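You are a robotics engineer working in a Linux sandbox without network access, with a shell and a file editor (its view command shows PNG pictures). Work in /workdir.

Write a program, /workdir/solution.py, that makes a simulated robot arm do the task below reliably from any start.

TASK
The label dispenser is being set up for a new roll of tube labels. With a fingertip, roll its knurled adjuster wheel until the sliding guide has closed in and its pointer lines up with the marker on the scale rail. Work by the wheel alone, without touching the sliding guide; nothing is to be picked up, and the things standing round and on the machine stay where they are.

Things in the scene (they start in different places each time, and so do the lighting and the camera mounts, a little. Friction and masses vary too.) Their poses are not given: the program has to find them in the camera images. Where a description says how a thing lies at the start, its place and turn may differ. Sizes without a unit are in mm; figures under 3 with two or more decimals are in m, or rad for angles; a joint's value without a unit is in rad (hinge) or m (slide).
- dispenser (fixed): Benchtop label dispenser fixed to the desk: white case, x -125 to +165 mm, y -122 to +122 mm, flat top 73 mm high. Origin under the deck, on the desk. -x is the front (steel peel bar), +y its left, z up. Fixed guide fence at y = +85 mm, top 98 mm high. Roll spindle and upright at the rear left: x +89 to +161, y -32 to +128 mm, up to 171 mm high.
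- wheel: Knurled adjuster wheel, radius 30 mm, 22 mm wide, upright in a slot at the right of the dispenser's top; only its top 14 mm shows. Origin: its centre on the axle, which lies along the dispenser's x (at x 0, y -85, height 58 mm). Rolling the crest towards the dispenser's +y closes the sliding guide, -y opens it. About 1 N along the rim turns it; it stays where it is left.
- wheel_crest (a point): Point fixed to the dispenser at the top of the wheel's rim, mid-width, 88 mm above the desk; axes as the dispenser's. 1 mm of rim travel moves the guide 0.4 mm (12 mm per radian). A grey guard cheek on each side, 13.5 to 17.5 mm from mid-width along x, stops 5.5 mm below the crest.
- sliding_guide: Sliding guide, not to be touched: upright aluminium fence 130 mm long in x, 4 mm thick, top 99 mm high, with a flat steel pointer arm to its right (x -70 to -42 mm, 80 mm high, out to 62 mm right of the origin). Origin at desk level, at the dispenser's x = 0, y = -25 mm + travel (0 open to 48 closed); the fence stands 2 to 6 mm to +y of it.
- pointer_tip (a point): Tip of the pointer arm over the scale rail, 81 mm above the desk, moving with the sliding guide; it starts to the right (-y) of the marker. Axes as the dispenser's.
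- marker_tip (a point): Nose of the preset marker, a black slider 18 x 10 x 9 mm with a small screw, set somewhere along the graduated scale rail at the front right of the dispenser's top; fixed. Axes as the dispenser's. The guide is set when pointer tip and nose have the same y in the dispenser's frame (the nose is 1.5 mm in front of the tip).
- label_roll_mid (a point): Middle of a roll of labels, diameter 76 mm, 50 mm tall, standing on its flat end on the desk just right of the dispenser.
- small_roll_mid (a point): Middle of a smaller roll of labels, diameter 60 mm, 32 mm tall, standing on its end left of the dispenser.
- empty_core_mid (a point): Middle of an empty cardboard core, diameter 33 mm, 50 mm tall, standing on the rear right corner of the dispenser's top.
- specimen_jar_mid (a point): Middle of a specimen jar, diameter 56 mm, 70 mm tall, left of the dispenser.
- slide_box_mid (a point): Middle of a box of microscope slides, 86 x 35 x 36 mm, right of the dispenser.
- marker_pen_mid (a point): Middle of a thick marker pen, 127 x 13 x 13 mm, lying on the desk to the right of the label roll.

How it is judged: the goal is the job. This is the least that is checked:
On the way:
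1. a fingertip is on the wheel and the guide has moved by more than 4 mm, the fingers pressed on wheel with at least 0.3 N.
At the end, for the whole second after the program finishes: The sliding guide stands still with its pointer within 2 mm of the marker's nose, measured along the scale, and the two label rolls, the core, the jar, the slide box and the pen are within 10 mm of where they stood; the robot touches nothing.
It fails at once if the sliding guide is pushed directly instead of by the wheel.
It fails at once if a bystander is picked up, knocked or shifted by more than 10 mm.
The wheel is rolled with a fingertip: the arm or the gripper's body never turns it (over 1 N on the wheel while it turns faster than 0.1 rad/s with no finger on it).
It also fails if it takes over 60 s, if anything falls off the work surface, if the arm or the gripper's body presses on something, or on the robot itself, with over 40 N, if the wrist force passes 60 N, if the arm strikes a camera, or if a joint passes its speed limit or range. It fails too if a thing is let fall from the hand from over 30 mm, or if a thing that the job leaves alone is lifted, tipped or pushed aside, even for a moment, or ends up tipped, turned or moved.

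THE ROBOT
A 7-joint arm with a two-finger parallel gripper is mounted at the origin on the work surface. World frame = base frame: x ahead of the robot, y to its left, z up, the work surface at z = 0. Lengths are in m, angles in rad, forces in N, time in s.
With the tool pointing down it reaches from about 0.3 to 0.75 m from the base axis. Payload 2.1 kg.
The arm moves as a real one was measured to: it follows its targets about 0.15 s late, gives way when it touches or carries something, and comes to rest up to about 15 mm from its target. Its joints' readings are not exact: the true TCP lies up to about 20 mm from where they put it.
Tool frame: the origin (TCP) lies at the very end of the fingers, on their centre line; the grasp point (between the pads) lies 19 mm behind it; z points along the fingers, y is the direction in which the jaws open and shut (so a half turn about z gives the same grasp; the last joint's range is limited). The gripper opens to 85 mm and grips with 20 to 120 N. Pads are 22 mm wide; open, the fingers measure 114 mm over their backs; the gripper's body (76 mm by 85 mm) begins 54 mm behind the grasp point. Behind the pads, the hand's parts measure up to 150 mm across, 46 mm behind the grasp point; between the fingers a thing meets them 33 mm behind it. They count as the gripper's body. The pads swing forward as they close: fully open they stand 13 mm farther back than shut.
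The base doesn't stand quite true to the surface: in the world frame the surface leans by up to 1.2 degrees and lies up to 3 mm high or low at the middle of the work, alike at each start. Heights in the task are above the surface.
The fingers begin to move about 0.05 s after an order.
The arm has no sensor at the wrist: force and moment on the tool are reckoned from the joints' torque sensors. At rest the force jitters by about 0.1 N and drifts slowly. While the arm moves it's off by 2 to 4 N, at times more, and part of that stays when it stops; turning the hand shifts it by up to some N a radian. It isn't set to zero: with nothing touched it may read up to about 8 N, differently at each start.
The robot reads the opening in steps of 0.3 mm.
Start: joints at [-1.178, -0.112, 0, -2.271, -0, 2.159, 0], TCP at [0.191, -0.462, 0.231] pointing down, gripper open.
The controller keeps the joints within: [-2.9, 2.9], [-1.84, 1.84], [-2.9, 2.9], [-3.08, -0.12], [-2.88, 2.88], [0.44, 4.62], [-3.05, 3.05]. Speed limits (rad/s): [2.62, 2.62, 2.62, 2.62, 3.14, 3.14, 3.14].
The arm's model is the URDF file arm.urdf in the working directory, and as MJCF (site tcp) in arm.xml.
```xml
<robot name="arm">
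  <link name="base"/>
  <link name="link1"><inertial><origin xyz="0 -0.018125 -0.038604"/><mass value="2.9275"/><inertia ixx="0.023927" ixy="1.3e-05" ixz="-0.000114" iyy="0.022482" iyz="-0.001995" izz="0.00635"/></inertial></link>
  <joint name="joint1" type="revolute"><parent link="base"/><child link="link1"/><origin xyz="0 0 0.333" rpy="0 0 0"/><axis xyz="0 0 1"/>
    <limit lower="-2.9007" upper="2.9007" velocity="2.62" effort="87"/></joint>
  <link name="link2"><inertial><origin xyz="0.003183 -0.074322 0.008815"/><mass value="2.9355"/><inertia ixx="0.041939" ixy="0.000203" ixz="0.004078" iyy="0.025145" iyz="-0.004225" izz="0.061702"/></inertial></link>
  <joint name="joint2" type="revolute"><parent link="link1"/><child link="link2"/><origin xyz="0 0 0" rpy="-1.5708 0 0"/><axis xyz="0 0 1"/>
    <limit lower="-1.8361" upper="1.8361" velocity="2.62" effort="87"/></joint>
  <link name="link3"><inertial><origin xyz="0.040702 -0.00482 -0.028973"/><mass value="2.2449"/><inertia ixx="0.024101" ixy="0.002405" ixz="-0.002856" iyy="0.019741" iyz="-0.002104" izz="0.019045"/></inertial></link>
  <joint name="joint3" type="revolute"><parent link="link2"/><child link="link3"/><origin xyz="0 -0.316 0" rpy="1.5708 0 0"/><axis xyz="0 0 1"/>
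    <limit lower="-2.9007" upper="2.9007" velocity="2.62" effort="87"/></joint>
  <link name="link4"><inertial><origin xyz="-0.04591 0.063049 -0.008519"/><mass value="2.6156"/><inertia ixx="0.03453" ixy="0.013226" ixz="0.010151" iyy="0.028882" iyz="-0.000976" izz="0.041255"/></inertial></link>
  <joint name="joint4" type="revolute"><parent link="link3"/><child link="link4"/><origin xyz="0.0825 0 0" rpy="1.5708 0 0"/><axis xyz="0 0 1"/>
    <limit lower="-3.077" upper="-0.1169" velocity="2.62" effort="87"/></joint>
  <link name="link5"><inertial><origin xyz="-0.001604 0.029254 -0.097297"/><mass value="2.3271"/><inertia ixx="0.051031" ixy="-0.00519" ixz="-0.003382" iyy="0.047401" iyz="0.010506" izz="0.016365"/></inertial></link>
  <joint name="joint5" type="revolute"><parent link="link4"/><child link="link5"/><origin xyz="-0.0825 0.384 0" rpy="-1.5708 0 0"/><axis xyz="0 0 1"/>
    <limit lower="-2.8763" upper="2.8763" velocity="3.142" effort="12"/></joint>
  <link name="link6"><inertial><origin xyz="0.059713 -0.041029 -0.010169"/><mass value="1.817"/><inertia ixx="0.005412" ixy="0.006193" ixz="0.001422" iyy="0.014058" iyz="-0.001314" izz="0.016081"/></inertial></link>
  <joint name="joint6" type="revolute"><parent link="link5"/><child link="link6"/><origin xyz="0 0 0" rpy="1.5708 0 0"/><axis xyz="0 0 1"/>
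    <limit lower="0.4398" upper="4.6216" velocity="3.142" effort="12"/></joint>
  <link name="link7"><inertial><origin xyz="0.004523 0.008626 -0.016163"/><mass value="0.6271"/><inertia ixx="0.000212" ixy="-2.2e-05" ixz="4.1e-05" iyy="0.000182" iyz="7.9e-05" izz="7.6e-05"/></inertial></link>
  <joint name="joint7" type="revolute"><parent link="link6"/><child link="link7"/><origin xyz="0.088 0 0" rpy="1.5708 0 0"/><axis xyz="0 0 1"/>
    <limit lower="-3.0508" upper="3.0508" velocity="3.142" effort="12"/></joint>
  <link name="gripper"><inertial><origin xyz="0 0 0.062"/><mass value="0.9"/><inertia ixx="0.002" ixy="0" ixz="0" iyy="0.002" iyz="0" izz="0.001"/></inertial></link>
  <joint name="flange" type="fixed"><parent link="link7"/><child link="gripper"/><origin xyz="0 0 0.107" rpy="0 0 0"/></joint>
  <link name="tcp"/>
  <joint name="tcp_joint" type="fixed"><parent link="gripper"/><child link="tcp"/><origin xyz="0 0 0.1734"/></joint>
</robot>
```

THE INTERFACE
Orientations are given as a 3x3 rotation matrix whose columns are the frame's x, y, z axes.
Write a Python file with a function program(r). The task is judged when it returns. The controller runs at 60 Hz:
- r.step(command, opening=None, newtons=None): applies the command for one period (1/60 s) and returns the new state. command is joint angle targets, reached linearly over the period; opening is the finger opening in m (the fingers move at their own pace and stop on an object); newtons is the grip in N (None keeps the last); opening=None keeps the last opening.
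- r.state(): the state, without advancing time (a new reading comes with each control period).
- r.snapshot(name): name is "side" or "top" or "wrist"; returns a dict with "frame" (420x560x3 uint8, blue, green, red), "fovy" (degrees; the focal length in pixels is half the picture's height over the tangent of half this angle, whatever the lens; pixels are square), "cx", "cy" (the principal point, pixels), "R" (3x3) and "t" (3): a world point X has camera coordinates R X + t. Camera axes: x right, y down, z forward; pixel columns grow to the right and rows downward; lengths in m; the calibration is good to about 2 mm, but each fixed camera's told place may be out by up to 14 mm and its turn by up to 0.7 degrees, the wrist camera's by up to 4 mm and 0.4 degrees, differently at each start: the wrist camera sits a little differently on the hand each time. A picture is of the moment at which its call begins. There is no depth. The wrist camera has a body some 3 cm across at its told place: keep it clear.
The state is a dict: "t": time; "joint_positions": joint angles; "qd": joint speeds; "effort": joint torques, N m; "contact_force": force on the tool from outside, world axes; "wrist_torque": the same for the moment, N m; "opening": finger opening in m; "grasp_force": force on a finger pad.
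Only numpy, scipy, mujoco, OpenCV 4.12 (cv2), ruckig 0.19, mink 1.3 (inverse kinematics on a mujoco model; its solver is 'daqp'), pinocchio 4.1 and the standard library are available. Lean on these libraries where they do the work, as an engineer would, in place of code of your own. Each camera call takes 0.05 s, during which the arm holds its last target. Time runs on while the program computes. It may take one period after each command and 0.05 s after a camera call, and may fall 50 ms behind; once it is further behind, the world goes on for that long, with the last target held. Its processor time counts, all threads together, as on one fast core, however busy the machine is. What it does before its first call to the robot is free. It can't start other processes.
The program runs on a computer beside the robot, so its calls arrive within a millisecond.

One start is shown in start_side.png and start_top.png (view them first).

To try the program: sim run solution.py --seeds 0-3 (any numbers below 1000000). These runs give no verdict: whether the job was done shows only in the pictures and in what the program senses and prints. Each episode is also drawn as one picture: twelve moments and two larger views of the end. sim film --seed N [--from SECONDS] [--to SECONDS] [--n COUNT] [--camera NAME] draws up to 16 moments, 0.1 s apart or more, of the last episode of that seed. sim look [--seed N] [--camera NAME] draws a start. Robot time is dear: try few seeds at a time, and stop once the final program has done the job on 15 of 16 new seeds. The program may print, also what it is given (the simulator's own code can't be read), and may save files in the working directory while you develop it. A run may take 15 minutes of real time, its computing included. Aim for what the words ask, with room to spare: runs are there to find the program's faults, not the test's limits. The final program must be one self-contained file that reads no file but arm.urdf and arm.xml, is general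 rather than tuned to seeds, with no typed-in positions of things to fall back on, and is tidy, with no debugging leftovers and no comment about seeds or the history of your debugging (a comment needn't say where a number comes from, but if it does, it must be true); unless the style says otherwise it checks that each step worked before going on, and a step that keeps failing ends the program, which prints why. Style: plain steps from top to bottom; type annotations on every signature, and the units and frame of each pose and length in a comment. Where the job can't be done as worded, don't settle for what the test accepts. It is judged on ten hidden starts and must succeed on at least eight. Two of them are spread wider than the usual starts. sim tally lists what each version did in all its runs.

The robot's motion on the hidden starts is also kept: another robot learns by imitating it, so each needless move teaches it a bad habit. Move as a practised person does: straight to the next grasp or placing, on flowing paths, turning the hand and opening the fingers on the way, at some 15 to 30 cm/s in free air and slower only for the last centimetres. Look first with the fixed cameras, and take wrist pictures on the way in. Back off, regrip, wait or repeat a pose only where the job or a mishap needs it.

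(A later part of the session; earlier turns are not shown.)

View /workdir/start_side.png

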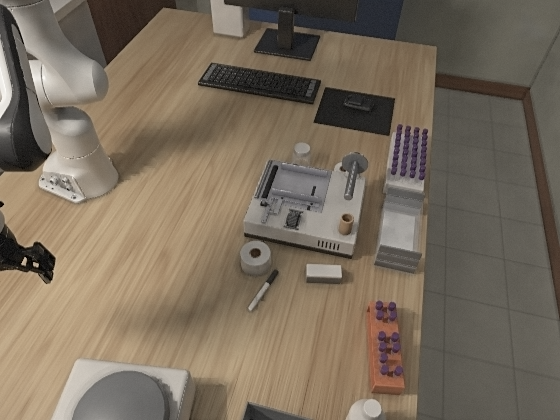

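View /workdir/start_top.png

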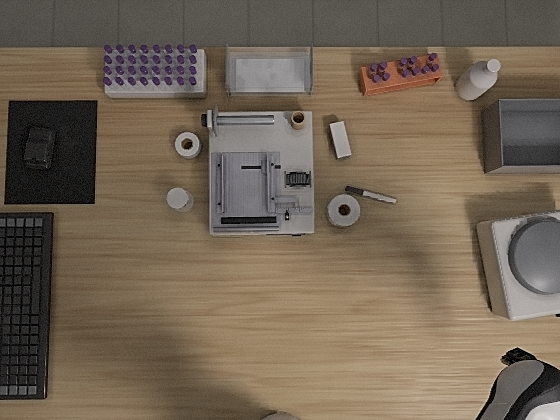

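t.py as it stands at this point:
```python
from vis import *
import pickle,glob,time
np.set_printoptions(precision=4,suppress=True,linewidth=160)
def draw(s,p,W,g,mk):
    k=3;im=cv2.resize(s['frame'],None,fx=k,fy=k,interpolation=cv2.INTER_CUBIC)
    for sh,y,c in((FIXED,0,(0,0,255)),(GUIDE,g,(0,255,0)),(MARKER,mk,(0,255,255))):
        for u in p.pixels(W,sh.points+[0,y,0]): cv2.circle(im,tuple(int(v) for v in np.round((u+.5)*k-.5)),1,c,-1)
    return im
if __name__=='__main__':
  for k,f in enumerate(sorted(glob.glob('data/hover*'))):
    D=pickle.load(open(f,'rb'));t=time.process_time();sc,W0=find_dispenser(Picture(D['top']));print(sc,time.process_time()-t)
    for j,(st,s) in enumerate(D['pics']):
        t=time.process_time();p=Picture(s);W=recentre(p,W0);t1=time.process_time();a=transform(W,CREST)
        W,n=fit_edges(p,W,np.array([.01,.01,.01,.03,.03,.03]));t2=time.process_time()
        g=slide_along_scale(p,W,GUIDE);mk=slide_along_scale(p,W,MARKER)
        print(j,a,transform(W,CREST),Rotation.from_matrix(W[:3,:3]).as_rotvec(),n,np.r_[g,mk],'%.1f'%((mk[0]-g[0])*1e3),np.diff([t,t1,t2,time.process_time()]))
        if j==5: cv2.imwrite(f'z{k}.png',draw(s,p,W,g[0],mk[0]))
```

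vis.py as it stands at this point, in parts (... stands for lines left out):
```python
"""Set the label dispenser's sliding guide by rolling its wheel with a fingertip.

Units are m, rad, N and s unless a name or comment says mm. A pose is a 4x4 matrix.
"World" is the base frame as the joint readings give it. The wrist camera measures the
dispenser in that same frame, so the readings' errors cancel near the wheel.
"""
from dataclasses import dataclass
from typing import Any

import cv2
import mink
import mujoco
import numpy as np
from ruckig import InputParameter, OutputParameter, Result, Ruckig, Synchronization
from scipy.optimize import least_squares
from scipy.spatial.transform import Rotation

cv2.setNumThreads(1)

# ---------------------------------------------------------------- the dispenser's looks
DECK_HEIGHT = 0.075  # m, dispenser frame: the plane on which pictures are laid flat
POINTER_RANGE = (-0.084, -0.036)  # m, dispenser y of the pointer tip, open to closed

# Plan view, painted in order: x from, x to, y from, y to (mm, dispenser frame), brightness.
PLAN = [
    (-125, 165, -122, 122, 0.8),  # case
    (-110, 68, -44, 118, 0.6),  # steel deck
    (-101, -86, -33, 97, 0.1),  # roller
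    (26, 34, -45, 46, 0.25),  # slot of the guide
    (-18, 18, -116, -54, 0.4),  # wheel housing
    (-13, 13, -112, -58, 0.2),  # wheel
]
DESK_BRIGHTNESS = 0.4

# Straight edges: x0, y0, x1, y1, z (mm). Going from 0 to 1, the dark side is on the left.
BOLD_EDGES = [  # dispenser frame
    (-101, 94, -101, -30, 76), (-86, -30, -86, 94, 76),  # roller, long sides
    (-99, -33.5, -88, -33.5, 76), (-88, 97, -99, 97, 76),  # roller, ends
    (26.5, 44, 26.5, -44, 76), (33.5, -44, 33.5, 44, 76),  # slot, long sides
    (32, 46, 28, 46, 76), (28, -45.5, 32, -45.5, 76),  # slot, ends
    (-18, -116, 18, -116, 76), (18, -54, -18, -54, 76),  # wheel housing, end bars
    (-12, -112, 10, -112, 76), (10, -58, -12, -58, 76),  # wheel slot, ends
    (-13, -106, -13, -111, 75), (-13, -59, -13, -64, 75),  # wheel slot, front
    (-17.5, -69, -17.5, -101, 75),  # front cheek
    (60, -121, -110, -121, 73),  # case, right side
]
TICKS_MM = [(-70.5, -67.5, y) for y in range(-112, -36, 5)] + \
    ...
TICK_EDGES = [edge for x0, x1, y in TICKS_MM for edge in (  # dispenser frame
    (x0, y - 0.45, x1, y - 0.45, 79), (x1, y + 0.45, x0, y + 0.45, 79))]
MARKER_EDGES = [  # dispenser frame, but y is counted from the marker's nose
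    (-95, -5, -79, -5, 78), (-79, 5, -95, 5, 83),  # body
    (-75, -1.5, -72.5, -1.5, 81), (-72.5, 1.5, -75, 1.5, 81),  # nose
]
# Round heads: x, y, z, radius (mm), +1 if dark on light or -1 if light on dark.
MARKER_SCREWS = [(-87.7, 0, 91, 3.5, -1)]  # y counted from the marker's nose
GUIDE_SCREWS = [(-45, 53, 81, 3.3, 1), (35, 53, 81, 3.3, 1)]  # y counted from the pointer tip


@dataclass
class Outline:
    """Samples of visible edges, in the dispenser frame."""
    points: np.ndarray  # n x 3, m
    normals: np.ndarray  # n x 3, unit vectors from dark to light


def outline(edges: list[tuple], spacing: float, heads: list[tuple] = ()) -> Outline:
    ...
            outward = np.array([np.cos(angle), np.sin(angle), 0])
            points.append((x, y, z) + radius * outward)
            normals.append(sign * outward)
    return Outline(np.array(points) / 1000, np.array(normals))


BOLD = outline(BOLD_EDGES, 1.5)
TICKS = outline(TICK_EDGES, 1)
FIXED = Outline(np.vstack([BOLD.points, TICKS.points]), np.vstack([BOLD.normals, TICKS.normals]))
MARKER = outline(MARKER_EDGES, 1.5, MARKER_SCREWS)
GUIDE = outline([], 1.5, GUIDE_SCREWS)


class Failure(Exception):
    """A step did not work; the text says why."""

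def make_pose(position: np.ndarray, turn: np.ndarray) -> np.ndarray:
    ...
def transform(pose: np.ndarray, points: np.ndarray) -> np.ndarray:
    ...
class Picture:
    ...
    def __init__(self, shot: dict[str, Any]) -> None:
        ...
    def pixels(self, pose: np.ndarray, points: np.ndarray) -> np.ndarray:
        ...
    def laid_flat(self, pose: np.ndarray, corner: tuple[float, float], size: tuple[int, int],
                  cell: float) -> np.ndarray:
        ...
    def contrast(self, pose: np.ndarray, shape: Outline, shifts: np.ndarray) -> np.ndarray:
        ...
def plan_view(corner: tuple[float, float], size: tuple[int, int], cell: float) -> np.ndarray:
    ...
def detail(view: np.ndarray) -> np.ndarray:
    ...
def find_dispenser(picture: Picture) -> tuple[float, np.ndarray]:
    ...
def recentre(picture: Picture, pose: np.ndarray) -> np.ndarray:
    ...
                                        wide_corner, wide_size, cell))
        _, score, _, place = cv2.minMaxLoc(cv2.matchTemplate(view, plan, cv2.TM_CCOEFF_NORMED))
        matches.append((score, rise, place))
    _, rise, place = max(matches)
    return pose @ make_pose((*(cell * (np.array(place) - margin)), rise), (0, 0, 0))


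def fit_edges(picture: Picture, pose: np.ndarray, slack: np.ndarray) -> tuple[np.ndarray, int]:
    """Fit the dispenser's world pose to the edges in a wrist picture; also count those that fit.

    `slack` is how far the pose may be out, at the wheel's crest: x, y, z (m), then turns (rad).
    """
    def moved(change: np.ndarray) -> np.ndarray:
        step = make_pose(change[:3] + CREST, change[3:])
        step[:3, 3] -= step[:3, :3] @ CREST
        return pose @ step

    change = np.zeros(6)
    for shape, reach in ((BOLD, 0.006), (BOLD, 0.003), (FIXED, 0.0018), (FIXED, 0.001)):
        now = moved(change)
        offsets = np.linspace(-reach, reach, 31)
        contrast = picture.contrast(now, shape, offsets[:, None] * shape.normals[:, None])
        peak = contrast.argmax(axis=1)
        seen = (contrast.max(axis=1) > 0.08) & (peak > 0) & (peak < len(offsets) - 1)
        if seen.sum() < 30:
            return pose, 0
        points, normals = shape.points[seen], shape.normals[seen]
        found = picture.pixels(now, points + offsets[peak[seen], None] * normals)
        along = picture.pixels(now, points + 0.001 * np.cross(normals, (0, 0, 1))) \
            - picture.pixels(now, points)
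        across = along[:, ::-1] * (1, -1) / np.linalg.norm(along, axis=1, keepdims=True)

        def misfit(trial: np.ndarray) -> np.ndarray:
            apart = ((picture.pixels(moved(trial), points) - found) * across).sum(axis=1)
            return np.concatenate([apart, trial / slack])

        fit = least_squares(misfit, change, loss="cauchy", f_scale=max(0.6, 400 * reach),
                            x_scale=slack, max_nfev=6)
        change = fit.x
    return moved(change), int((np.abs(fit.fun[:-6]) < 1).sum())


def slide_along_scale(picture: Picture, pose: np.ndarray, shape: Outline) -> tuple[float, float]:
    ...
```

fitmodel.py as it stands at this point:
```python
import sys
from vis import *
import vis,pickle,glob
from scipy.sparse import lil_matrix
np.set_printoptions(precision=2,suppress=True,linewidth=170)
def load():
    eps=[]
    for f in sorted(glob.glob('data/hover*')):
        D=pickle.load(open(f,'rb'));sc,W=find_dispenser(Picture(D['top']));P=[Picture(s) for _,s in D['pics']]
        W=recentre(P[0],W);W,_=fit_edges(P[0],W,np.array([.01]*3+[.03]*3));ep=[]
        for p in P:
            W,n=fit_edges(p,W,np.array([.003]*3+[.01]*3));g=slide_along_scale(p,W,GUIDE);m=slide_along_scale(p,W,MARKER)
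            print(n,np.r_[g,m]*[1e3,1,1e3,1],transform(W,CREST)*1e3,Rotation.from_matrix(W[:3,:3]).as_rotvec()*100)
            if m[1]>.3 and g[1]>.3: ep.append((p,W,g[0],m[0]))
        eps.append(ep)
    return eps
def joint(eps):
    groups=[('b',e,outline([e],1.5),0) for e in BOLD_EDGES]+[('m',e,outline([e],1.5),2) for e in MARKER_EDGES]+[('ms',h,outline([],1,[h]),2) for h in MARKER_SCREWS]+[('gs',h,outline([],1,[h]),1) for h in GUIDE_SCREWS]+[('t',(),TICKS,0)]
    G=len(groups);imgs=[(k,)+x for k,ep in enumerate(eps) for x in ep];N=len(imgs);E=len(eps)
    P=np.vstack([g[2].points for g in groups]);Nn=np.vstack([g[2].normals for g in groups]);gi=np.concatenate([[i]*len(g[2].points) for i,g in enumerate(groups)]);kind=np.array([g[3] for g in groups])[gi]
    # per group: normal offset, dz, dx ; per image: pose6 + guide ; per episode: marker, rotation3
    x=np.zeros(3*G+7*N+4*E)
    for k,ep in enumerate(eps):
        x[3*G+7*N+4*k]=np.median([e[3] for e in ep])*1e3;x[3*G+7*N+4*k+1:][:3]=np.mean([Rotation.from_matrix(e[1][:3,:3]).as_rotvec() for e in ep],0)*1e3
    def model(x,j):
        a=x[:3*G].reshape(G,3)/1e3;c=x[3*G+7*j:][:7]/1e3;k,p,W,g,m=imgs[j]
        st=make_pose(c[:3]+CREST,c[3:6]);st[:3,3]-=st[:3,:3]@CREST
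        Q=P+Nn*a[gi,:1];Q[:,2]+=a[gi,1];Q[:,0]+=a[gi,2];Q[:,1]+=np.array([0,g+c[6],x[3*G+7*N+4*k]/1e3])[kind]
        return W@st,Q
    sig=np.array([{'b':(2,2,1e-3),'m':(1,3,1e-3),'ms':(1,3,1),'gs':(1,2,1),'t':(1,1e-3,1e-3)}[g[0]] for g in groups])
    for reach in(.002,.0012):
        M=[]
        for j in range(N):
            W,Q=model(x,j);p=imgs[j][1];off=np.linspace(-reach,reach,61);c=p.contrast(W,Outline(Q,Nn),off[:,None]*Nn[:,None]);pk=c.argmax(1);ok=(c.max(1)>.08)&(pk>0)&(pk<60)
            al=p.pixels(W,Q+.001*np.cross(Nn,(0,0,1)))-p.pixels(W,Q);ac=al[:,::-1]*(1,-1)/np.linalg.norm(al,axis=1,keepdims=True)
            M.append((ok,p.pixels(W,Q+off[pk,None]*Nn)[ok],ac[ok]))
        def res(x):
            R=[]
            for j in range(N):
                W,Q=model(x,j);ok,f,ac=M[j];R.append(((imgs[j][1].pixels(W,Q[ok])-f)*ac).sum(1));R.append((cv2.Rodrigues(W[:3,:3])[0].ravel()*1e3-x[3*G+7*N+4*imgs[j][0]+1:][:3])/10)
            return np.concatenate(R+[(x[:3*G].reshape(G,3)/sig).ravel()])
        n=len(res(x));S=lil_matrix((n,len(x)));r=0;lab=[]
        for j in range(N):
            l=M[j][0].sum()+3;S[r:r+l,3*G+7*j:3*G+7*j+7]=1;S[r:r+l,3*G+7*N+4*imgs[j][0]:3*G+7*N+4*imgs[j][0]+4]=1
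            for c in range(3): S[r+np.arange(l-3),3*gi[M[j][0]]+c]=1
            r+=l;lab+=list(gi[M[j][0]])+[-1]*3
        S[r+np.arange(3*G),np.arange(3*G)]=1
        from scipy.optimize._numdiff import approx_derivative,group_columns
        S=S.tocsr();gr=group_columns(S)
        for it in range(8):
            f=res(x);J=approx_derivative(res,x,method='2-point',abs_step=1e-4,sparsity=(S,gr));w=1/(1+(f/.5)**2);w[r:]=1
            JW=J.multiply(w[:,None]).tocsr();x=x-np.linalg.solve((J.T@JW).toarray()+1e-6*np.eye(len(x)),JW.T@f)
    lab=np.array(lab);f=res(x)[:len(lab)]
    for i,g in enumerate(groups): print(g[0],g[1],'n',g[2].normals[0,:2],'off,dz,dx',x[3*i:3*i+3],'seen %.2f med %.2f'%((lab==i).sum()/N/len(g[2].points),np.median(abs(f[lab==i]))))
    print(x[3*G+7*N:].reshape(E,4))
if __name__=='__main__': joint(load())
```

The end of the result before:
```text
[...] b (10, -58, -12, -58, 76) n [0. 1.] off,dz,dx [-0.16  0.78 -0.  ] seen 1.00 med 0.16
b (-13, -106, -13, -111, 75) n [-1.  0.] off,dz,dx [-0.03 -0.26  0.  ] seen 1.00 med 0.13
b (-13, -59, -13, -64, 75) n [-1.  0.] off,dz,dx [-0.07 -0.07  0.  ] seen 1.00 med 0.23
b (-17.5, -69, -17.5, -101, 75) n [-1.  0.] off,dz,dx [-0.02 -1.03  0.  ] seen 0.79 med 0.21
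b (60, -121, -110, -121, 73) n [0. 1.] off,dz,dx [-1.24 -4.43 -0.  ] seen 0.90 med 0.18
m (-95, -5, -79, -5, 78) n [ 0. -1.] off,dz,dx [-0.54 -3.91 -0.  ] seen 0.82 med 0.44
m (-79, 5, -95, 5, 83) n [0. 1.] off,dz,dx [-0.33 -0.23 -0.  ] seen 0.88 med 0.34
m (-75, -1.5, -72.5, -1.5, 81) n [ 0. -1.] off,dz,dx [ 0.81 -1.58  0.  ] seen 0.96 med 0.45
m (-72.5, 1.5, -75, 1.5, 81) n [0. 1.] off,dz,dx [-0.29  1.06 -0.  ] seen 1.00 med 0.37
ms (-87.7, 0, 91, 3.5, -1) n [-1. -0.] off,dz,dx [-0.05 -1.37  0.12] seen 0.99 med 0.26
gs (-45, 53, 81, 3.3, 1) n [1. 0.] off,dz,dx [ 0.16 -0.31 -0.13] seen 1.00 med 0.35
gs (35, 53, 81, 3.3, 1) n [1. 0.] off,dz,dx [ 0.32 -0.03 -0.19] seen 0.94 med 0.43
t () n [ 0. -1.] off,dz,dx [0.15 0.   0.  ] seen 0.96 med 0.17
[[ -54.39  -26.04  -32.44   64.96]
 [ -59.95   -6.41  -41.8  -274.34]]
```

```bash
cd /workdir; python - <<'E'
s=open('vis.py').read()
a=s.index('BOLD_EDGES = [');b=s.index('@dataclass')
s=s[:a]+'''BOLD_EDGES = [  # dispenser frame; no look-alike edge lies close to these
    (-100.5, 92, -100.5, -30, 76.5), (-85.5, -30, -85.5, 92, 75.6),  # roller, long sides
    (-99, -33.9, -88, -33.9, 75.4), (-88, 94.9, -99, 94.9, 76),  # roller, ends
    (26.5, 44, 26.5, -44, 75.2), (33.2, -44, 33.2, 44, 76),  # slot, long sides
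    (32, 45.4, 28, 45.4, 76), (28, -45.8, 32, -45.8, 74.5),  # slot, ends
    (-13, -106, -13, -111, 75), (-13, -59, -13, -64, 75),  # wheel slot, front
    (-17.5, -69, -17.5, -101, 74),  # front cheek
    (40, -122.2, -95, -122.2, 68.6),  # case, right side
]
HOUSING_EDGES = [  # dispenser frame
    (-18, -116.3, 18, -116.3, 76), (18, -54, -18, -54, 76.6),  # end bars, outside
    (-12, -111.7, 10, -111.7, 76.3), (10, -58.2, -12, -58.2, 76.8),  # end bars, inside
]
TICKS = [(-70.5, -67.5, y) for y in range(-112, -36, 5)] + \\
    [(-75.5, -71.5, y) for y in range(-112, -36, 25)]  # x from, x to, y (mm, dispenser frame)
TICK_EDGES = [edge for x0, x1, y in TICKS for edge in (
    (x0, y - 0.6, x1, y - 0.6, 79), (x1, y + 0.6, x0, y + 0.6, 79))]
MARKER_EDGES = [  # dispenser frame, but y is counted from the marker's nose
    (-95, -4.6, -79, -4.6, 74), (-79, 4.6, -95, 4.6, 82.8),  # body
    (-75, -1.5, -72.5, -1.5, 79), (-72.5, 1.5, -75, 1.5, 81.5),  # nose
]
# Round heads: x, y, z, radius (mm), +1 if dark on light or -1 if light on dark.
MARKER_SCREWS = [(-87.6, 0, 89.6, 3.5, -1)]  # y counted from the marker's nose
GUIDE_SCREWS = [(-45.1, 53, 80.7, 3.5, 1), (34.8, 53, 80.7, 3.5, 1)]  # y from the pointer tip


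'''+s[b:]
a=s.index('TICKS = outline');b=s.index('MARKER = outline')
s=s[:a]+'FIXED = outline(BOLD_EDGES + HOUSING_EDGES + TICK_EDGES, 1.5)\n'+s[b:]
a=s.index('def fit_edges');
s=s[:a]+'''def best_shift(picture: Picture, pose: np.ndarray, shape: Outline, span: tuple[float, float],
               step: float) -> tuple[float, float]:
    """Shift along the dispenser's y (m, within `span`) that best fits an outline, and its score."""
    shifts = np.arange(*span, step)
    contrast = picture.contrast(pose, shape, shifts[:, None] * (0, 1, 0))
    score = cv2.GaussianBlur(np.tanh(contrast / 0.4).mean(axis=0)[None], (0, 0), 0.0003 / step)[0]
    return shifts[score.argmax()], score.max()


def fit_edges(picture: Picture, pose: np.ndarray, slack: np.ndarray) -> tuple[np.ndarray, int]:
    """Fit the dispenser's world pose to the edges in a wrist picture; also count those that fit.

    `slack` is how far the pose may be out, at the wheel's crest: x, y, z (m), then turns (rad).
    """
    def moved(change: np.ndarray) -> np.ndarray:
        step = make_pose(change[:3] + CREST, change[3:])
        step[:3, 3] -= step[:3, :3] @ CREST
        return pose @ step

    change = np.zeros(6)
    for shape, reach in ((BOLD, 0.006), (BOLD, 0.003), (FIXED, 0.0018), (FIXED, 0.001)):
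        if shape is FIXED:  # the ticks repeat every 5 mm: start on the right ones
            change[1] += best_shift(picture, moved(change), FIXED, (-0.007, 0.007), 0.0004)[0]
        now = moved(change)
        offsets = np.linspace(-reach, reach, 31)
        contrast = picture.contrast(now, shape, offsets[:, None] * shape.normals[:, None])
        peak = contrast.argmax(axis=1)
        seen = (contrast.max(axis=1) > 0.07) & (peak > 0) & (peak < len(offsets) - 1)
        points, normals = shape.points[seen], shape.normals[seen]
        found = picture.pixels(now, points + offsets[peak[seen], None] * normals)
        along = picture.pixels(now, points + 0.001 * np.cross(normals, (0, 0, 1))) \\
            - picture.pixels(now, points)
        across = along[:, ::-1] * (1, -1) / np.linalg.norm(along, axis=1, keepdims=True)
        scatter = max(0.6, 400 * reach)  # pixels

        def misfit(trial: np.ndarray) -> np.ndarray:
            apart = ((picture.pixels(moved(trial), points) - found) * across).sum(axis=1) / scatter
            robust = np.sign(apart) * np.sqrt(np.log1p(apart ** 2))  # Cauchy loss on edges only
            return np.concatenate([robust, 2 * trial / slack])

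        fit = least_squares(misfit, change, x_scale=slack, max_nfev=6)
        change = fit.x
    return moved(change), int((np.abs(fit.fun[:-6]) < 1).sum())


def slide_along_scale(p,W,sh): return best_shift(p,W,sh,(-.087,-.033),.0001)
CREST=np.array([0,-.085,.088])
'''
open('vis.py','w').write(s)
s=open('fitmodel.py').read().replace("for e in BOLD_EDGES]","for e in BOLD_EDGES+HOUSING_EDGES]").replace("('t',(),TICKS,0)","('t',(),outline(TICK_EDGES,1.5),0)")
open('fitmodel.py','w').write(s)
E
python t.py; python fitmodel.py
```

```text
0.5646369457244873 0.07072972200000005
0 [ 0.5063 -0.2064  0.098 ] [ 0.5056 -0.2095  0.0942] [-0.0261 -0.024   0.0617] 258 [-0.076   0.5103 -0.0544  0.5346] 21.6 [0.0076 0.0166 0.0044]
1 [ 0.5082 -0.2042  0.098 ] [ 0.5072 -0.2079  0.0965] [-0.0267 -0.0353  0.0621] 263 [-0.0761  0.5278 -0.0544  0.5007] 21.7 [0.0072 0.0145 0.0033]
2 [ 0.5022 -0.2046  0.098 ] [ 0.5037 -0.2079  0.0917] [-0.0256 -0.0262  0.066 ] 208 [-0.0762  0.5728 -0.0544  0.4714] 21.8 [0.0063 0.0129 0.0039]
3 [ 0.5041 -0.2025  0.098 ] [ 0.5049 -0.2072  0.094 ] [-0.0287 -0.0297  0.0639] 250 [-0.0759  0.6116 -0.0545  0.5342] 21.4 [0.0065 0.0132 0.0032]
4 [ 0.4981 -0.2029  0.118 ] [ 0.4988 -0.2055  0.1076] [0.0027 0.0002 0.0616] 72 [-0.082   0.2848 -0.087   0.    ] -5.0 [0.0067 0.014  0.0041]
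5 [ 0.5019 -0.2007  0.098 ] [ 0.5044 -0.2051  0.0936] [-0.0233 -0.0305  0.0662] 249 [-0.0759  0.5743 -0.0545  0.5458] 21.4 [0.0071 0.0148 0.0033]
6 [ 0.5041 -0.2025  0.088 ] [ 0.504  -0.2052  0.0932] [-0.0237 -0.0315  0.0669] 235 [-0.076   0.5987 -0.0544  0.575 ] 21.6 [0.0074 0.0145 0.0035]
7 [ 0.5039 -0.2005  0.098 ] [ 0.5046 -0.2047  0.0941] [-0.0244 -0.032   0.0659] 230 [-0.0758  0.5748 -0.0544  0.5486] 21.4 [0.0066 0.0141 0.0032]
8 [ 0.5041 -0.2025  0.088 ] [ 0.5042 -0.2051  0.0932] [-0.0247 -0.0304  0.0674] 224 [-0.076   0.5506 -0.0544  0.5803] 21.6 [0.0067 0.014  0.0037]
9 [ 0.5041 -0.2025  0.098 ] [ 0.5044 -0.2054  0.0941] [-0.0214 -0.042   0.0643] 198 [-0.0761  0.2669 -0.0544  0.48  ] 21.7 [0.0059 0.0143 0.0032]
0.5437538623809814 0.0717612030000001
0 [ 0.543  -0.0794  0.098 ] [ 0.5411 -0.0812  0.0937] [-0.0087 -0.0341 -0.2775] 264 [-0.0758  0.5717 -0.06    0.5642] 15.8 [0.0077 0.0184 0.0037]
1 [ 0.5441 -0.0756  0.098 ] [ 0.542  -0.0793  0.0944] [-0.0099 -0.0453 -0.2768] 274 [-0.076   0.4969 -0.0598  0.411 ] 16.2 [0.007  0.0159 0.0035]
2 [ 0.5391 -0.0783  0.098 ] [ 0.539  -0.0807  0.0924] [-0.0091 -0.0376 -0.2745] 235 [-0.0758  0.6404 -0.06    0.6018] 15.8 [0.0068 0.0156 0.0035]
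3 [ 0.5416 -0.077   0.098 ] [ 0.54   -0.0793  0.0933] [-0.0054 -0.0349 -0.2749] 266 [-0.0757  0.6051 -0.0599  0.5789] 15.8 [0.0071 0.0154 0.0035]
4 [ 0.5416 -0.077   0.088 ] [ 0.5392 -0.0786  0.0923] [-0.009  -0.0392 -0.2741] 235 [-0.0757  0.6384 -0.0606  0.0604] 15.1 [0.0067 0.0158 0.0033]
5 [ 0.5397 -0.0764  0.088 ] [ 0.539  -0.0779  0.0928] [-0.0051 -0.0382 -0.2728] 257 [-0.0757  0.6318 -0.0599  0.5813] 15.8 [0.0063 0.0165 0.0048]
6 [ 0.5397 -0.0764  0.088 ] [ 0.5388 -0.0782  0.0926] [-0.0043 -0.0406 -0.2723] 251 [-0.0758  0.6343 -0.0601  0.5954] 15.7 [0.0071 0.0156 0.0035]
7 [ 0.5408 -0.0726  0.098 ] [ 0.5404 -0.0774  0.1005] [-0.0562 -0.0139 -0.2651] 87 [-0.0763  0.1517 -0.0598  0.4405] 16.5 [0.0067 0.0144 0.0034]
8 [ 0.5397 -0.0764  0.088 ] [ 0.5388 -0.0781  0.0926] [-0.0046 -0.0393 -0.2723] 248 [-0.0758  0.6201 -0.0601  0.5705] 15.7 [0.0069 0.016  0.0036]
9 [ 0.5402 -0.0745  0.098 ] [ 0.5433 -0.0774  0.0958] [-0.0445 -0.0171 -0.2671] 131 [-0.085   0.1634 -0.0596  0.1331] 25.4 [0.007  0.0157 0.0036]
258 [-76.     0.51 -54.4    0.53] [ 505.6  -209.51   94.13] [-2.64 -2.42  6.17]
264 [-76.1    0.52 -54.4    0.5 ] [ 507.24 -207.91   96.35] [-2.76 -3.2   6.17]
86 [-84.9    0.26 -33.1    0.12] [ 509.06 -208.01   93.83] [-3.15 -3.58  6.27]
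249 [-75.9    0.61 -54.5    0.53] [ 504.76 -207.15   94.24] [-3.13 -3.38  6.38]
226 [-75.9    0.61 -54.4    0.11] [ 504.67 -205.67   93.73] [-3.08 -3.36  6.57]
248 [-75.9    0.58 -54.5    0.54] [ 504.25 -205.03   93.81] [-2.6  -3.37  6.59]
234 [-76.     0.6  -54.4    0.57] [ 503.9  -205.23   93.4 ] [-2.57 -3.39  6.64]
230 [-75.8    0.58 -54.4    0.55] [ 504.6  -204.73   94.2 ] [-2.53 -3.33  6.59]
225 [-76.     0.56 -54.4    0.57] [ 504.04 -205.14   93.4 ] [-2.59 -3.26  6.7 ]
192 [-76.1    0.27 -54.4    0.48] [ 504.46 -205.33   94.23] [-2.56 -3.94  6.55]
262 [-75.8    0.57 -60.     0.56] [541.02 -81.18  93.71] [ -0.92  -3.59 -27.76]
274 [-76.     0.5  -59.8    0.41] [542.04 -79.35  94.37] [ -0.93  -4.31 -27.71]
235 [-75.8    0.64 -59.9    0.6 ] [538.93 -80.67  92.63] [ -1.1   -4.09 -27.52]
265 [-75.7    0.61 -59.9    0.58] [539.88 -79.26  93.5 ] [ -0.9   -4.   -27.51]
235 [-75.7    0.64 -60.6    0.06] [539.2  -78.58  92.46] [ -1.02  -4.15 -27.42]
257 [-75.7    0.63 -59.9    0.58] [538.95 -77.82  93.  ] [ -0.69  -4.08 -27.29]
251 [-75.8    0.63 -60.1    0.6 ] [538.74 -78.14  92.71] [ -0.56  -4.18 -27.23]
252 [-75.6    0.5  -59.9    0.67] [539.13 -77.4   93.37] [ -0.54  -4.13 -27.31]
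249 [-75.8    0.62 -60.1    0.57] [538.75 -78.11  92.71] [ -0.57  -4.09 -27.25]
223 [-75.8    0.36 -59.9    0.59] [538.54 -76.26  93.43] [ -0.63  -4.46 -27.4 ]
b (-100.5, 92, -100.5, -30, 76.5) n [-1.  0.] off,dz,dx [-0.04  0.3   0.  ] seen 0.59 med 0.22
b (-85.5, -30, -85.5, 92, 75.6) n [1. 0.] off,dz,dx [ 0.01 -0.34  0.  ] seen 0.62 med 0.21
b (-99, -33.9, -88, -33.9, 75.4) n [ 0. -1.] off,dz,dx [-0.02 -0.01  0.  ] seen 1.00 med 0.17
b (-88, 94.9, -99, 94.9, 76) n [0. 1.] off,dz,dx [-0.42  0.42 -0.  ] seen 0.25 med 0.39
b (26.5, 44, 26.5, -44, 75.2) n [-1.  0.] off,dz,dx [-0.01 -0.3   0.  ] seen 0.55 med 0.22
b (33.2, -44, 33.2, 44, 76) n [1. 0.] off,dz,dx [-0.1   0.26 -0.  ] seen 0.52 med 0.20
b (32, 45.4, 28, 45.4, 76) n [0. 1.] off,dz,dx [-0.12 -0.02 -0.  ] seen 0.67 med 0.20
b (28, -45.8, 32, -45.8, 74.5) n [ 0. -1.] off,dz,dx [-0.02 -0.51 -0.  ] seen 0.79 med 0.25
b (-13, -106, -13, -111, 75) n [-1.  0.] off,dz,dx [-0.01 -0.43  0.  ] seen 1.00 med 0.15
b (-13, -59, -13, -64, 75) n [-1.  0.] off,dz,dx [-0.02 -0.05  0.  ] seen 1.00 med 0.26
b (-17.5, -69, -17.5, -101, 74) n [-1.  0.] off,dz,dx [-0.08 -0.42  0.  ] seen 0.78 med 0.20
b (40, -122.2, -95, -122.2, 68.6) n [0. 1.] off,dz,dx [-0.14 -0.62 -0.  ] seen 0.93 med 0.19
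b (-18, -116.3, 18, -116.3, 76) n [ 0. -1.] off,dz,dx [ 0.09 -0.23  0.  ] seen 0.65 med 0.17
b (18, -54, -18, -54, 76.6) n [0. 1.] off,dz,dx [-0.01  0.04 -0.  ] seen 0.97 med 0.19
b (-12, -111.7, 10, -111.7, 76.3) n [ 0. -1.] off,dz,dx [-0.01 -0.05 -0.  ] seen 1.00 med 0.17
b (10, -58.2, -12, -58.2, 76.8) n [0. 1.] off,dz,dx [ 0.03 -0.01 -0.  ] seen 1.00 med 0.17
m (-95, -4.6, -79, -4.6, 74) n [ 0. -1.] off,dz,dx [-0.3  -0.49 -0.  ] seen 0.79 med 0.47
m (-79, 4.6, -95, 4.6, 82.8) n [0. 1.] off,dz,dx [ 0.05 -0.01  0.  ] seen 0.88 med 0.33
m (-75, -1.5, -72.5, -1.5, 79) n [ 0. -1.] off,dz,dx [ 0.68 -0.11 -0.  ] seen 0.98 med 0.46
m (-72.5, 1.5, -75, 1.5, 81.5) n [0. 1.] off,dz,dx [-0.31  0.62 -0.  ] seen 1.00 med 0.30
ms (-87.6, 0, 89.6, 3.5, -1) n [-1. -0.] off,dz,dx [-0.05  0.04 -0.01] seen 0.99 med 0.25
gs (-45.1, 53, 80.7, 3.5, 1) n [1. 0.] off,dz,dx [-0.04 -0.14 -0.05] seen 1.00 med 0.34
gs (34.8, 53, 80.7, 3.5, 1) n [1. 0.] off,dz,dx [0.13 0.05 0.05] seen 0.94 med 0.42
t () n [ 0. -1.] off,dz,dx [ 0.  0. -0.] seen 0.96 med 0.17
[[ -54.37  -24.63  -32.83   65.23]
 [ -59.95   -5.76  -41.75 -273.98]]
```

```bash
cd /workdir; python - <<'E'
s=open('vis.py').read()
s=s[:s.index('def slide_along_scale')]
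s=s.replace("from dataclasses import dataclass\n","from collections import deque\nfrom dataclasses import dataclass\n")
s=s.replace('''# ---------------------------------------------------------------- the dispenser's looks
''','''# ---------------------------------------------------------------- the job
CREST = np.array([0.0, -0.085, 0.088])  # m, dispenser frame: top of the wheel's rim
WHEEL_RADIUS = 0.030  # m
GEARING = 0.4  # guide travel per rim travel
TIP_HALF_WIDTH = 0.007  # m: half the flat end of the shut fingers, along the jaws
STROKE_REACH = 0.021  # m of rim travel usable on each side of the crest
STROKE_END = 0.006  # m of rim travel past the crest: the tip is still flat on top there
ON_MARK = 0.0005  # m: a gap this small needs no more rolling
ACCEPTED = 0.001  # m: largest gap accepted once the finger is off the wheel
PRESS = 5.0  # N, down on the wheel
MAX_STROKES = 8

# ---------------------------------------------------------------- the arm
PERIOD = 1 / 60  # s
LAG = 0.14  # s by which the arm follows its targets
STICTION = 0.002  # m by which the joints' friction holds the TCP back
FAST, BRISK, ROLLING, TOUCHING = 0.27, 0.15, 0.05, 0.025  # m/s
POINTING_DOWN = np.diag([1.0, -1.0, -1.0])  # tool axes in a level frame with the same x

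# ---------------------------------------------------------------- the dispenser's looks
''')
s=s.replace('''def fit_edges(picture: Picture, pose: np.ndarray, slack: np.ndarray) -> tuple[np.ndarray, int]:''','''def fit_edges(picture: Picture, pose: np.ndarray, slack: np.ndarray,
              search: float) -> tuple[np.ndarray, int]:''')
s=s.replace('''then turns (rad).
''','''then turns (rad).
    `search` is how far (m) from its expected place an edge is first looked for.
''')
s=s.replace("((BOLD, 0.006), (BOLD, 0.003), (FIXED, 0.0018), (FIXED, 0.001))","((BOLD, search), (BOLD, search / 2), (FIXED, 0.0018), (FIXED, 0.001))")
s+='''class Dispenser:
    """What the cameras have told of the dispenser so far."""

    def __init__(self, r: Any) -> None:
        """Find it roughly with the top camera."""
        self.r = r
        self.locked = False
        self.gap = np.nan  # m along the dispenser's +y, from the pointer tip to the marker's nose
        for _ in range(3):
            score, self.pose = find_dispenser(Picture(r.snapshot("top")))  # pose: world frame
            if score > 0.3:
                return
        raise Failure("the top camera does not show the dispenser")

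    def look(self) -> bool:
        """Update the pose and the gap from one wrist picture; False if it could not be read."""
        picture = Picture(self.r.snapshot("wrist"))
        if self.locked:
            guess, slack = self.pose, np.repeat([0.003, 0.008], 3)
        else:
            guess, slack = recentre(picture, self.pose), np.repeat([0.01, 0.03], 3)
        for search in (0.004, 0.007, 0.002):
            pose, count = fit_edges(picture, guess, slack, search)
            if count >= 160:
                break
        else:
            return False
        self.pose, self.locked = pose, True
        pointer, pointer_score = best_shift(picture, pose, GUIDE, SCALE_SPAN, 0.0001)
        marker, marker_score = best_shift(picture, pose, MARKER, SCALE_SPAN, 0.0001)
        if min(pointer_score, marker_score) < 0.2:
            return False
        self.gap = marker - pointer
        return True


# ---------------------------------------------------------------- motion
class Path:
    """Jerk-limited motion of a few coordinates towards a goal that may change on the way."""

    def __init__(self, start: np.ndarray) -> None:
        self.planner = Ruckig(len(start), PERIOD)
        self.input, self.output = InputParameter(len(start)), OutputParameter(len(start))
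        self.input.current_position = list(start)
        self.position, self.goal, self.done = np.array(start), np.array(start), True

    def aim(self, goal: np.ndarray, speed: np.ndarray, acceleration: np.ndarray,
            straight: bool = True) -> None:
        """Head for a new goal; unless `straight`, each coordinate gets there in its own time."""
        self.goal, self.done = np.array(goal), False
        self.input.target_position = list(goal)
        self.input.max_velocity = list(speed)
        self.input.max_acceleration = list(acceleration)
        self.input.max_jerk = list(8 * np.asarray(acceleration))
        self.input.synchronization = Synchronization.Phase if straight else Synchronization.No

    def advance(self, periods: int) -> np.ndarray:
        """The coordinates so many control periods later."""
        for _ in range(periods):
            if not self.done:
                self.done = self.planner.update(self.input, self.output) != Result.Working
                self.output.pass_to_input(self.input)
                self.position = np.array(self.output.new_position)
        return self.position


class Arm:
    """TCP control with feedback round the soft, lagging arm. Positions: m, world frame."""

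    def __init__(self, r: Any, model: mujoco.MjModel) -> None:
        self.r = r
        self.commanded, self.measured = mink.Configuration(model), mink.Configuration(model)
        self.read(r.state())
        self.commanded.update(self.measured.q)
        self.reach_task = mink.FrameTask("tcp", "site", position_cost=1.0, orientation_cost=0.5)
        self.posture_task = mink.PostureTask(model, cost=[0, 0, 0.1, 0, 0, 0, 0])
        self.posture_task.set_target(np.zeros(model.nq))
        self.limits = [mink.ConfigurationLimit(model, min_distance_from_limits=0.05)]
        axes = self.measured.get_transform_frame_to_world("tcp", "site").rotation().as_matrix()
        self.reference = self.tip.copy()  # where the TCP should be now
        self.turn = Rotation.from_matrix(axes @ POINTING_DOWN).as_rotvec()  # rad, from straight down
        self.path = Path(np.concatenate([self.reference, self.turn]))
        self.trim = np.zeros(3)  # integrated position error
        self.lean = np.zeros(3)  # offset of the target into the wheel that makes the pressing force
        self.recent_forces = deque([self.force[2]], maxlen=15)  # N, world z

    def read(self, state: dict[str, Any]) -> None:
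        """Take in a new state."""
        self.time = state["t"]
        self.force = np.array(state["contact_force"])
        self.opening = state["opening"]
        self.measured.update(np.array(state["joint_positions"]))
        self.tip = self.measured.get_transform_frame_to_world("tcp", "site").translation()

    def periods_due(self) -> int:
        """Periods to advance in the next step: more than one after a picture, to keep the pace."""
        return int(np.clip(round((self.r.state()["t"] - self.time) / PERIOD) + 1, 1, 5))

    def servo(self, position: np.ndarray, periods: int, normal: np.ndarray | None = None) -> None:
        """One step towards a TCP position; along a contact `normal` the position is left free."""
        velocity = (position - self.reference) / (periods * PERIOD)
        error = position - velocity * PERIOD - self.tip
        self.reference = position
        if normal is None:
            self.lean *= 0.8
        else:
            error -= normal * (normal @ error)
        if np.linalg.norm(error) > 0.04:
            raise Failure("the arm does not follow its path")
        speed = np.linalg.norm(velocity)
        if speed < 2 * ROLLING:
            self.trim = np.clip(self.trim + 2.5 * PERIOD * error, -0.012, 0.012)
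        lead = velocity * (LAG + STICTION / (speed + 0.004))
        target = position + lead + 0.7 * error + self.trim + self.lean
        axes = Rotation.from_rotvec(self.turn).as_matrix() @ POINTING_DOWN
        self.reach_task.set_target(
            mink.SE3.from_rotation_and_translation(mink.SO3.from_matrix(axes), target))
        for _ in range(2):
            rates = mink.solve_ik(self.commanded, [self.reach_task, self.posture_task], PERIOD,
                                  "daqp", damping=1e-5, limits=self.limits)
            self.commanded.integrate_inplace(rates, PERIOD)
        self.read(self.r.step(self.commanded.q, opening=0.0, newtons=40.0))
        self.recent_forces.append(self.force[2])

    def aim(self, position: np.ndarray, turn: np.ndarray, speed: float,
            vertical_speed: float | None = None) -> None:
        """Start a free move; with a `vertical_speed` the height changes at its own pace."""
        way = np.abs(position - self.reference)
        shares = np.maximum(way / max(np.linalg.norm(way), 1e-6), 0.5)
        speeds = np.concatenate([speed * shares, [1.0] * 3])
        if vertical_speed is not None:
            speeds[2] = vertical_speed
        self.path.aim(np.concatenate([position, turn]), speeds, np.repeat([0.5, 2.0], 3),
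                      straight=vertical_speed is None)

    def step(self) -> None:
        """One step of the free move."""
        periods = self.periods_due()
        coordinates = self.path.advance(periods)
        self.turn = coordinates[3:]
        self.servo(coordinates[:3], periods)

    def run_until_within(self, distance: float) -> None:
        """Carry on with the free move until its goal is no farther than `distance` (m)."""
        while not self.path.done and np.linalg.norm(self.path.goal[:3] - self.reference) > distance:
            self.step()

    def restart_path(self) -> None:
        """Let the next free move begin, from rest, at the present reference."""
        self.path = Path(np.concatenate([self.reference, self.turn]))


class Finger:
    """The fingertip's work on the wheel.

    `rim` is the fingertip's place as rim travel (m) from over the crest, towards the dispenser's
    +y. The tip's flat end rolls over the crest; before and after that its edge rides on the rim.
    """

    def __init__(self, arm: Arm, dispenser: Dispenser) -> None:
        self.arm, self.dispenser = arm, dispenser
        self.frame = dispenser.pose  # world pose of the dispenser, held fixed during a stroke
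        self.offset = np.zeros(3)  # m, world: where the wheel was felt less where it was seen
        self.rim = 0.0
        self.free_force = 0.0  # N, world z: the reading with nothing touched
        self.press = PRESS
        self.felt = False

    def place(self, rim: float, height: float = 0.0) -> np.ndarray:
        """World position (m) of the TCP on the wheel at `rim`, or `height` m above that."""
        flat = np.clip(rim, -TIP_HALF_WIDTH, TIP_HALF_WIDTH)
        angle = (rim - flat) / WHEEL_RADIUS
        local = CREST + (0, flat + WHEEL_RADIUS * np.sin(angle),
                         height + WHEEL_RADIUS * (np.cos(angle) - 1))
        return transform(self.frame, local) + self.offset

    def normal(self) -> np.ndarray:
        """The wheel's outward normal under the fingertip, world axes."""
        angle = (self.rim - np.clip(self.rim, -TIP_HALF_WIDTH, TIP_HALF_WIDTH)) / WHEEL_RADIUS
        return self.frame[:3, :3] @ (0, np.sin(angle), np.cos(angle))

    def aim_above(self, rim: float, height: float, speed: float,
                  vertical_speed: float | None = None) -> None:
        """Start a free move to `height` m over a place on the wheel, square to the dispenser."""
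        turn = Rotation.from_matrix(self.frame[:3, :3]).as_rotvec()
        self.arm.aim(self.place(rim, height), turn, speed, vertical_speed)

    def load(self) -> float:
        """Upward force on the fingertip (N), smoothed over four periods."""
        return np.mean(list(self.arm.recent_forces)[-4:]) - self.free_force

    def touch(self, rim: float) -> None:
        """Come down on the wheel at `rim`, slowly for the last bit, until it is felt."""
        arm = self.arm
        self.rim = rim
        self.aim_above(rim, 0.004 if self.felt else 0.008, BRISK)
        arm.run_until_within(0.003)
        self.free_force = np.median(arm.recent_forces)
        self.aim_above(rim, -0.014, BRISK, TOUCHING)
        while self.load() < 0.6 * self.press:
            if arm.path.done:
                raise Failure("the fingertip did not meet the wheel")
            arm.step()
        arm.lean = arm.lean + 1.7 * self.normal() * (self.normal() @ (arm.reference - arm.tip)) \\
            - (LAG * TOUCHING + STICTION) * self.normal()
        self.offset = self.offset + (0, 0, arm.tip[2] - self.place(rim)[2])
        arm.reference = self.place(rim)
        self.felt = True

    def roll(self, rim: float) -> None:
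        """Roll the wheel until the fingertip is at `rim`, keeping the pressing force."""
        arm = self.arm
        path = Path(np.array([self.rim]))
        path.aim(np.array([rim]), [ROLLING], [0.3])
        settling = 6  # periods for the arm to catch up
        while settling:
            settling -= path.done
            periods = arm.periods_due()
            self.rim = path.advance(periods)[0]
            if self.load() > 25:
                raise Failure("the fingertip presses too hard")
            depth = np.linalg.norm(arm.lean) + 0.003 * (self.press - self.load()) * PERIOD
            arm.lean = -np.clip(depth, 0.002, 0.02) * self.normal()
            arm.servo(self.place(self.rim), periods, self.normal())
        arm.restart_path()

    def lift(self, height: float) -> None:
        """Start rising to `height` m over the wheel; returns once the fingertip is clear of it."""
        arm = self.arm
        clear = arm.tip[2] + 0.003
        arm.aim(arm.reference + (0, 0, height), arm.turn, BRISK)
        deadline = arm.time + 2.0
        while arm.tip[2] < clear:
            if arm.time > deadline:
                raise Failure("the fingertip did not come off the wheel")
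            arm.step()


# ---------------------------------------------------------------- the steps
def plan_stroke(gap: float) -> tuple[float, float]:
    """Start and end (m of rim travel from the crest) of the next of the fewest equal strokes."""
    needed = abs(gap) / GEARING
    length = needed / max(1, np.ceil(needed / (2 * STROKE_REACH - 0.002)))
    start = max(-STROKE_REACH, min(STROKE_END, length / 2) - length)
    return np.sign(gap) * start, np.sign(gap) * (start + length)


def measure_gap(dispenser: Dispenser) -> float:
    """The gap (m) from the pointer to the marker, from the wrist camera."""
    for _ in range(4):
        if dispenser.look():
            return dispenser.gap
    raise Failure("the wrist camera cannot read the pointer and the marker")


def approach(arm: Arm, finger: Finger, dispenser: Dispenser) -> None:
    """Fly to the wheel, shutting the fingers and taking two wrist pictures on the way in."""
    finger.aim_above(-0.01, 0.11, FAST)
    arm.run_until_within(0.03)
    if not dispenser.look():
        arm.run_until_within(0.0)
        measure_gap(dispenser)
    if arm.opening > 0.005:
        raise Failure("the fingers did not shut")
    finger.frame = dispenser.pose
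    finger.aim_above(plan_stroke(dispenser.gap)[0], 0.008, BRISK)
    arm.run_until_within(0.03)
    dispenser.look()
    finger.frame = dispenser.pose


def set_guide(arm: Arm, finger: Finger, dispenser: Dispenser) -> float:
    """Stroke the wheel until the pointer is on the marker; returns the gap that is left (m)."""
    gap = dispenser.gap
    for _ in range(MAX_STROKES):
        start, end = plan_stroke(gap)
        finger.touch(start)
        finger.roll(end)
        before, gap = gap, measure_gap(dispenser)
        if abs(before - gap) < 0.5 * GEARING * abs(end - start):  # it slipped
            finger.press = min(finger.press + 2.0, 11.0)

        # Take up what little is left without lifting, while the stroke has room for it.
        for _ in range(3):
            end = finger.rim + gap / GEARING
            if abs(gap) <= ON_MARK or abs(end) > STROKE_REACH + 0.002:
                break
            finger.roll(end)
            gap = measure_gap(dispenser)

        if abs(gap) <= ACCEPTED:
            finger.lift(0.07)
            gap = measure_gap(dispenser)
            if abs(gap) <= ACCEPTED:
                return gap
        else:
            finger.lift(0.012)
        finger.aim_above(plan_stroke(gap)[0], 0.011, BRISK)
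        arm.run_until_within(0.008)
    raise Failure(f"the pointer is still {1000 * gap:.1f} mm off after {MAX_STROKES} strokes")


def program(r: Any) -> None:
    """Find the dispenser, fly to its wheel, roll the pointer onto the marker and draw back."""
    arm = Arm(r, mujoco.MjModel.from_xml_path("arm.xml"))
    try:
        dispenser = Dispenser(r)
        arm.read(r.state())
        finger = Finger(arm, dispenser)
        approach(arm, finger, dispenser)
        gap = set_guide(arm, finger, dispenser)
        print(f"Guide set: the pointer is {1000 * abs(gap):.1f} mm from the marker.")
    except Failure as failure:
        print(f"Stopped: {failure}.")
        arm.reference = arm.tip
        arm.restart_path()
        arm.aim(arm.tip + (0, 0, 0.05), arm.turn, BRISK)
    arm.run_until_within(0.0)
'''
s=s.replace("POINTER_RANGE = (-0.084, -0.036)  # m, dispenser y of the pointer tip, open to closed","SCALE_SPAN = (-0.087, -0.033)  # m, dispenser y: the pointer's whole travel and a little more")
open('solution.py','w').write(s)
E
cat > mk.sh <<'E'
cat solution.py - > dbg.py <<'X'

import pickle,time
_program=program
LOG=dict(steps=[],pics=[],ev=[])
def _wrap(cls,name,after):
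    f=getattr(cls,name)
    def g(self,*a,**k):
        o=f(self,*a,**k);after(self,o,*a);return o
    setattr(cls,name,g)
class Rec:
    def __init__(s,r): s.r=r
    def state(s): return s.r.state()
    def step(s,*a,**k): return s.r.step(*a,**k)
    def snapshot(s,n):
        t=s.r.state()['t'];o=s.r.snapshot(n);LOG['pics'].append([t,n,o]);return o
_wrap(Arm,'servo',lambda s,o,*a:LOG['steps'].append(np.r_[s.time,s.reference,s.tip,s.force,s.trim,s.lean,s.commanded.q,s.measured.q]))
def _look(s,o):
    LOG['pics'][-1].append((o,s.pose,s.gap));print('  look t=%.2f'%LOG['pics'][-1][0],o,'gap %.1f'%(s.gap*1e3),np.round(transform(s.pose,CREST)*1e3,1),np.round(cv2.Rodrigues(s.pose[:3,:3])[0].ravel(),3))
_wrap(Dispenser,'look',_look)
def _touch(s,o,rim): LOG['frame']=s.frame;print('  touch t=%.2f rim %.1f offset %.1f free %.1f lean %.1f'%(s.arm.time,rim*1e3,s.offset[2]*1e3,s.free_force,np.linalg.norm(s.arm.lean)*1e3))
_wrap(Finger,'touch',_touch)
_wrap(Finger,'roll',lambda s,o,rim:print('  rolled t=%.2f to %.1f load %.1f lean %.1f'%(s.arm.time,rim*1e3,s.load(),np.linalg.norm(s.arm.lean)*1e3)))
def program(r):
    R=Rec(r)
    try:
        _program(R)
        R.snapshot('wrist')
    finally:
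        import glob
        f='data/run_%03d.pkl'%len(glob.glob('data/run_*'));pickle.dump(LOG,open(f,'wb'));print(f)
X
E
cat > fake.py <<'E'
# offline smoke test of the control code with a crude lag plant
from solution import *
import solution,time
class R:
    def __init__(s): s.q=np.array([-1.178,-.112,0,-2.271,0,2.159,0]);s.t=0;s.c=mink.Configuration(mujoco.MjModel.from_xml_path('arm.xml'));s.f=0;s.v=[]
    def tip(s,q): s.c.update(q);return s.c.get_transform_frame_to_world('tcp','site').translation()
    def state(s): return dict(t=s.t,joint_positions=s.q,contact_force=[0,0,s.f],opening=0)
    def step(s,c,**k):
        d=(c-s.q)/9;s.t+=1/60;s.f=max(0,.088-s.tip(s.q+d)[2])*3000;s.q=s.q+d;s.v.append(np.r_[s.t,s.tip(s.q),abs(d).max()*60]);return s.state()
class D:
    def __init__(s,r): s.pose=make_pose((.5,.2,0),(0,0,.4));s.gap=.02;s.n=0
    def look(s): s.n+=1;s.gap=[.02,.02,.01,.001,0,0][s.n-1];return True
solution.Dispenser=D
r=R();t=time.process_time();program(r);print(r.t,(time.process_time()-t)/len(r.v));print(np.round(r.v[::15],4))
E
sh mk.sh; python fake.py
```

```text
Guide set: the pointer is 0.0 mm from the marker.
8.38333333333333 0.00028148030417495017
[[ 1.6700e-02  1.9140e-01 -4.6180e-01  2.3140e-01  1.8000e-03]
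 [ 2.6670e-01  1.9850e-01 -4.5010e-01  2.3080e-01  2.2550e-01]
 [ 5.1670e-01  2.2420e-01 -4.0860e-01  2.2850e-01  4.8030e-01]
 [ 7.6670e-01  2.5920e-01 -3.5100e-01  2.2510e-01  5.6910e-01]
 [ 1.0167e+00  2.9400e-01 -2.9330e-01  2.2160e-01  6.2790e-01]
 [ 1.2667e+00  3.2870e-01 -2.3570e-01  2.1820e-01  6.6250e-01]
 [ 1.5167e+00  3.6340e-01 -1.7800e-01  2.1480e-01  6.6290e-01]
 [ 1.7667e+00  3.9810e-01 -1.2040e-01  2.1150e-01  6.2890e-01]
 [ 2.0167e+00  4.3280e-01 -6.2700e-02  2.0820e-01  5.7020e-01]
 [ 2.2667e+00  4.6750e-01 -5.0000e-03  2.0500e-01  4.9990e-01]
 [ 2.5167e+00  5.0220e-01  5.2800e-02  2.0170e-01  5.2370e-01]
 [ 2.7667e+00  5.2890e-01  9.8500e-02  1.9860e-01  2.8990e-01]
 [ 3.0167e+00  5.3360e-01  1.1250e-01  1.7960e-01  3.1230e-01]
 [ 3.2667e+00  5.3590e-01  1.0950e-01  1.4320e-01  3.4150e-01]
 [ 3.5167e+00  5.3810e-01  1.0680e-01  1.0750e-01  2.8240e-01]
 [ 3.7667e+00  5.4050e-01  1.0400e-01  9.3200e-02  4.2400e-02]
 [ 4.0167e+00  5.4020e-01  1.0440e-01  9.2000e-02  6.8400e-02]
 [ 4.2667e+00  5.4010e-01  1.0490e-01  8.5700e-02  4.6200e-02]
 [ 4.5167e+00  5.3710e-01  1.1200e-01  8.6500e-02  8.1600e-02]
 [ 4.7667e+00  5.3260e-01  1.2270e-01  8.6400e-02  8.5200e-02]
 [ 5.0167e+00  5.3080e-01  1.2710e-01  8.6100e-02  1.4300e-02]
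 [ 5.2667e+00  5.3100e-01  1.2660e-01  9.0600e-02  1.1030e-01]
 [ 5.5167e+00  5.3570e-01  1.1590e-01  1.0130e-01  1.5370e-01]
 [ 5.7667e+00  5.3950e-01  1.0400e-01  9.3800e-02  1.0990e-01]
 [ 6.0167e+00  5.4030e-01  1.0470e-01  8.9100e-02  3.0500e-02]
 [ 6.2667e+00  5.3950e-01  1.0640e-01  8.4700e-02  3.8100e-02]
 [ 6.5167e+00  5.3570e-01  1.1560e-01  8.7000e-02  8.1900e-02]
 [ 6.7667e+00  5.3130e-01  1.2590e-01  8.6200e-02  6.0900e-02]
 [ 7.0167e+00  5.3090e-01  1.2670e-01  8.6200e-02  5.6000e-03]
 [ 7.2667e+00  5.2990e-01  1.2930e-01  8.6400e-02  2.4400e-02]
 [ 7.5167e+00  5.3000e-01  1.2890e-01  8.6900e-02  4.2100e-02]
 [ 7.7667e+00  5.3000e-01  1.2910e-01  1.0240e-01  2.5580e-01]
 [ 8.0167e+00  5.3020e-01  1.2920e-01  1.3830e-01  3.4010e-01]
 [ 8.2667e+00  5.2990e-01  1.2920e-01  1.5890e-01  5.3300e-02]]
```

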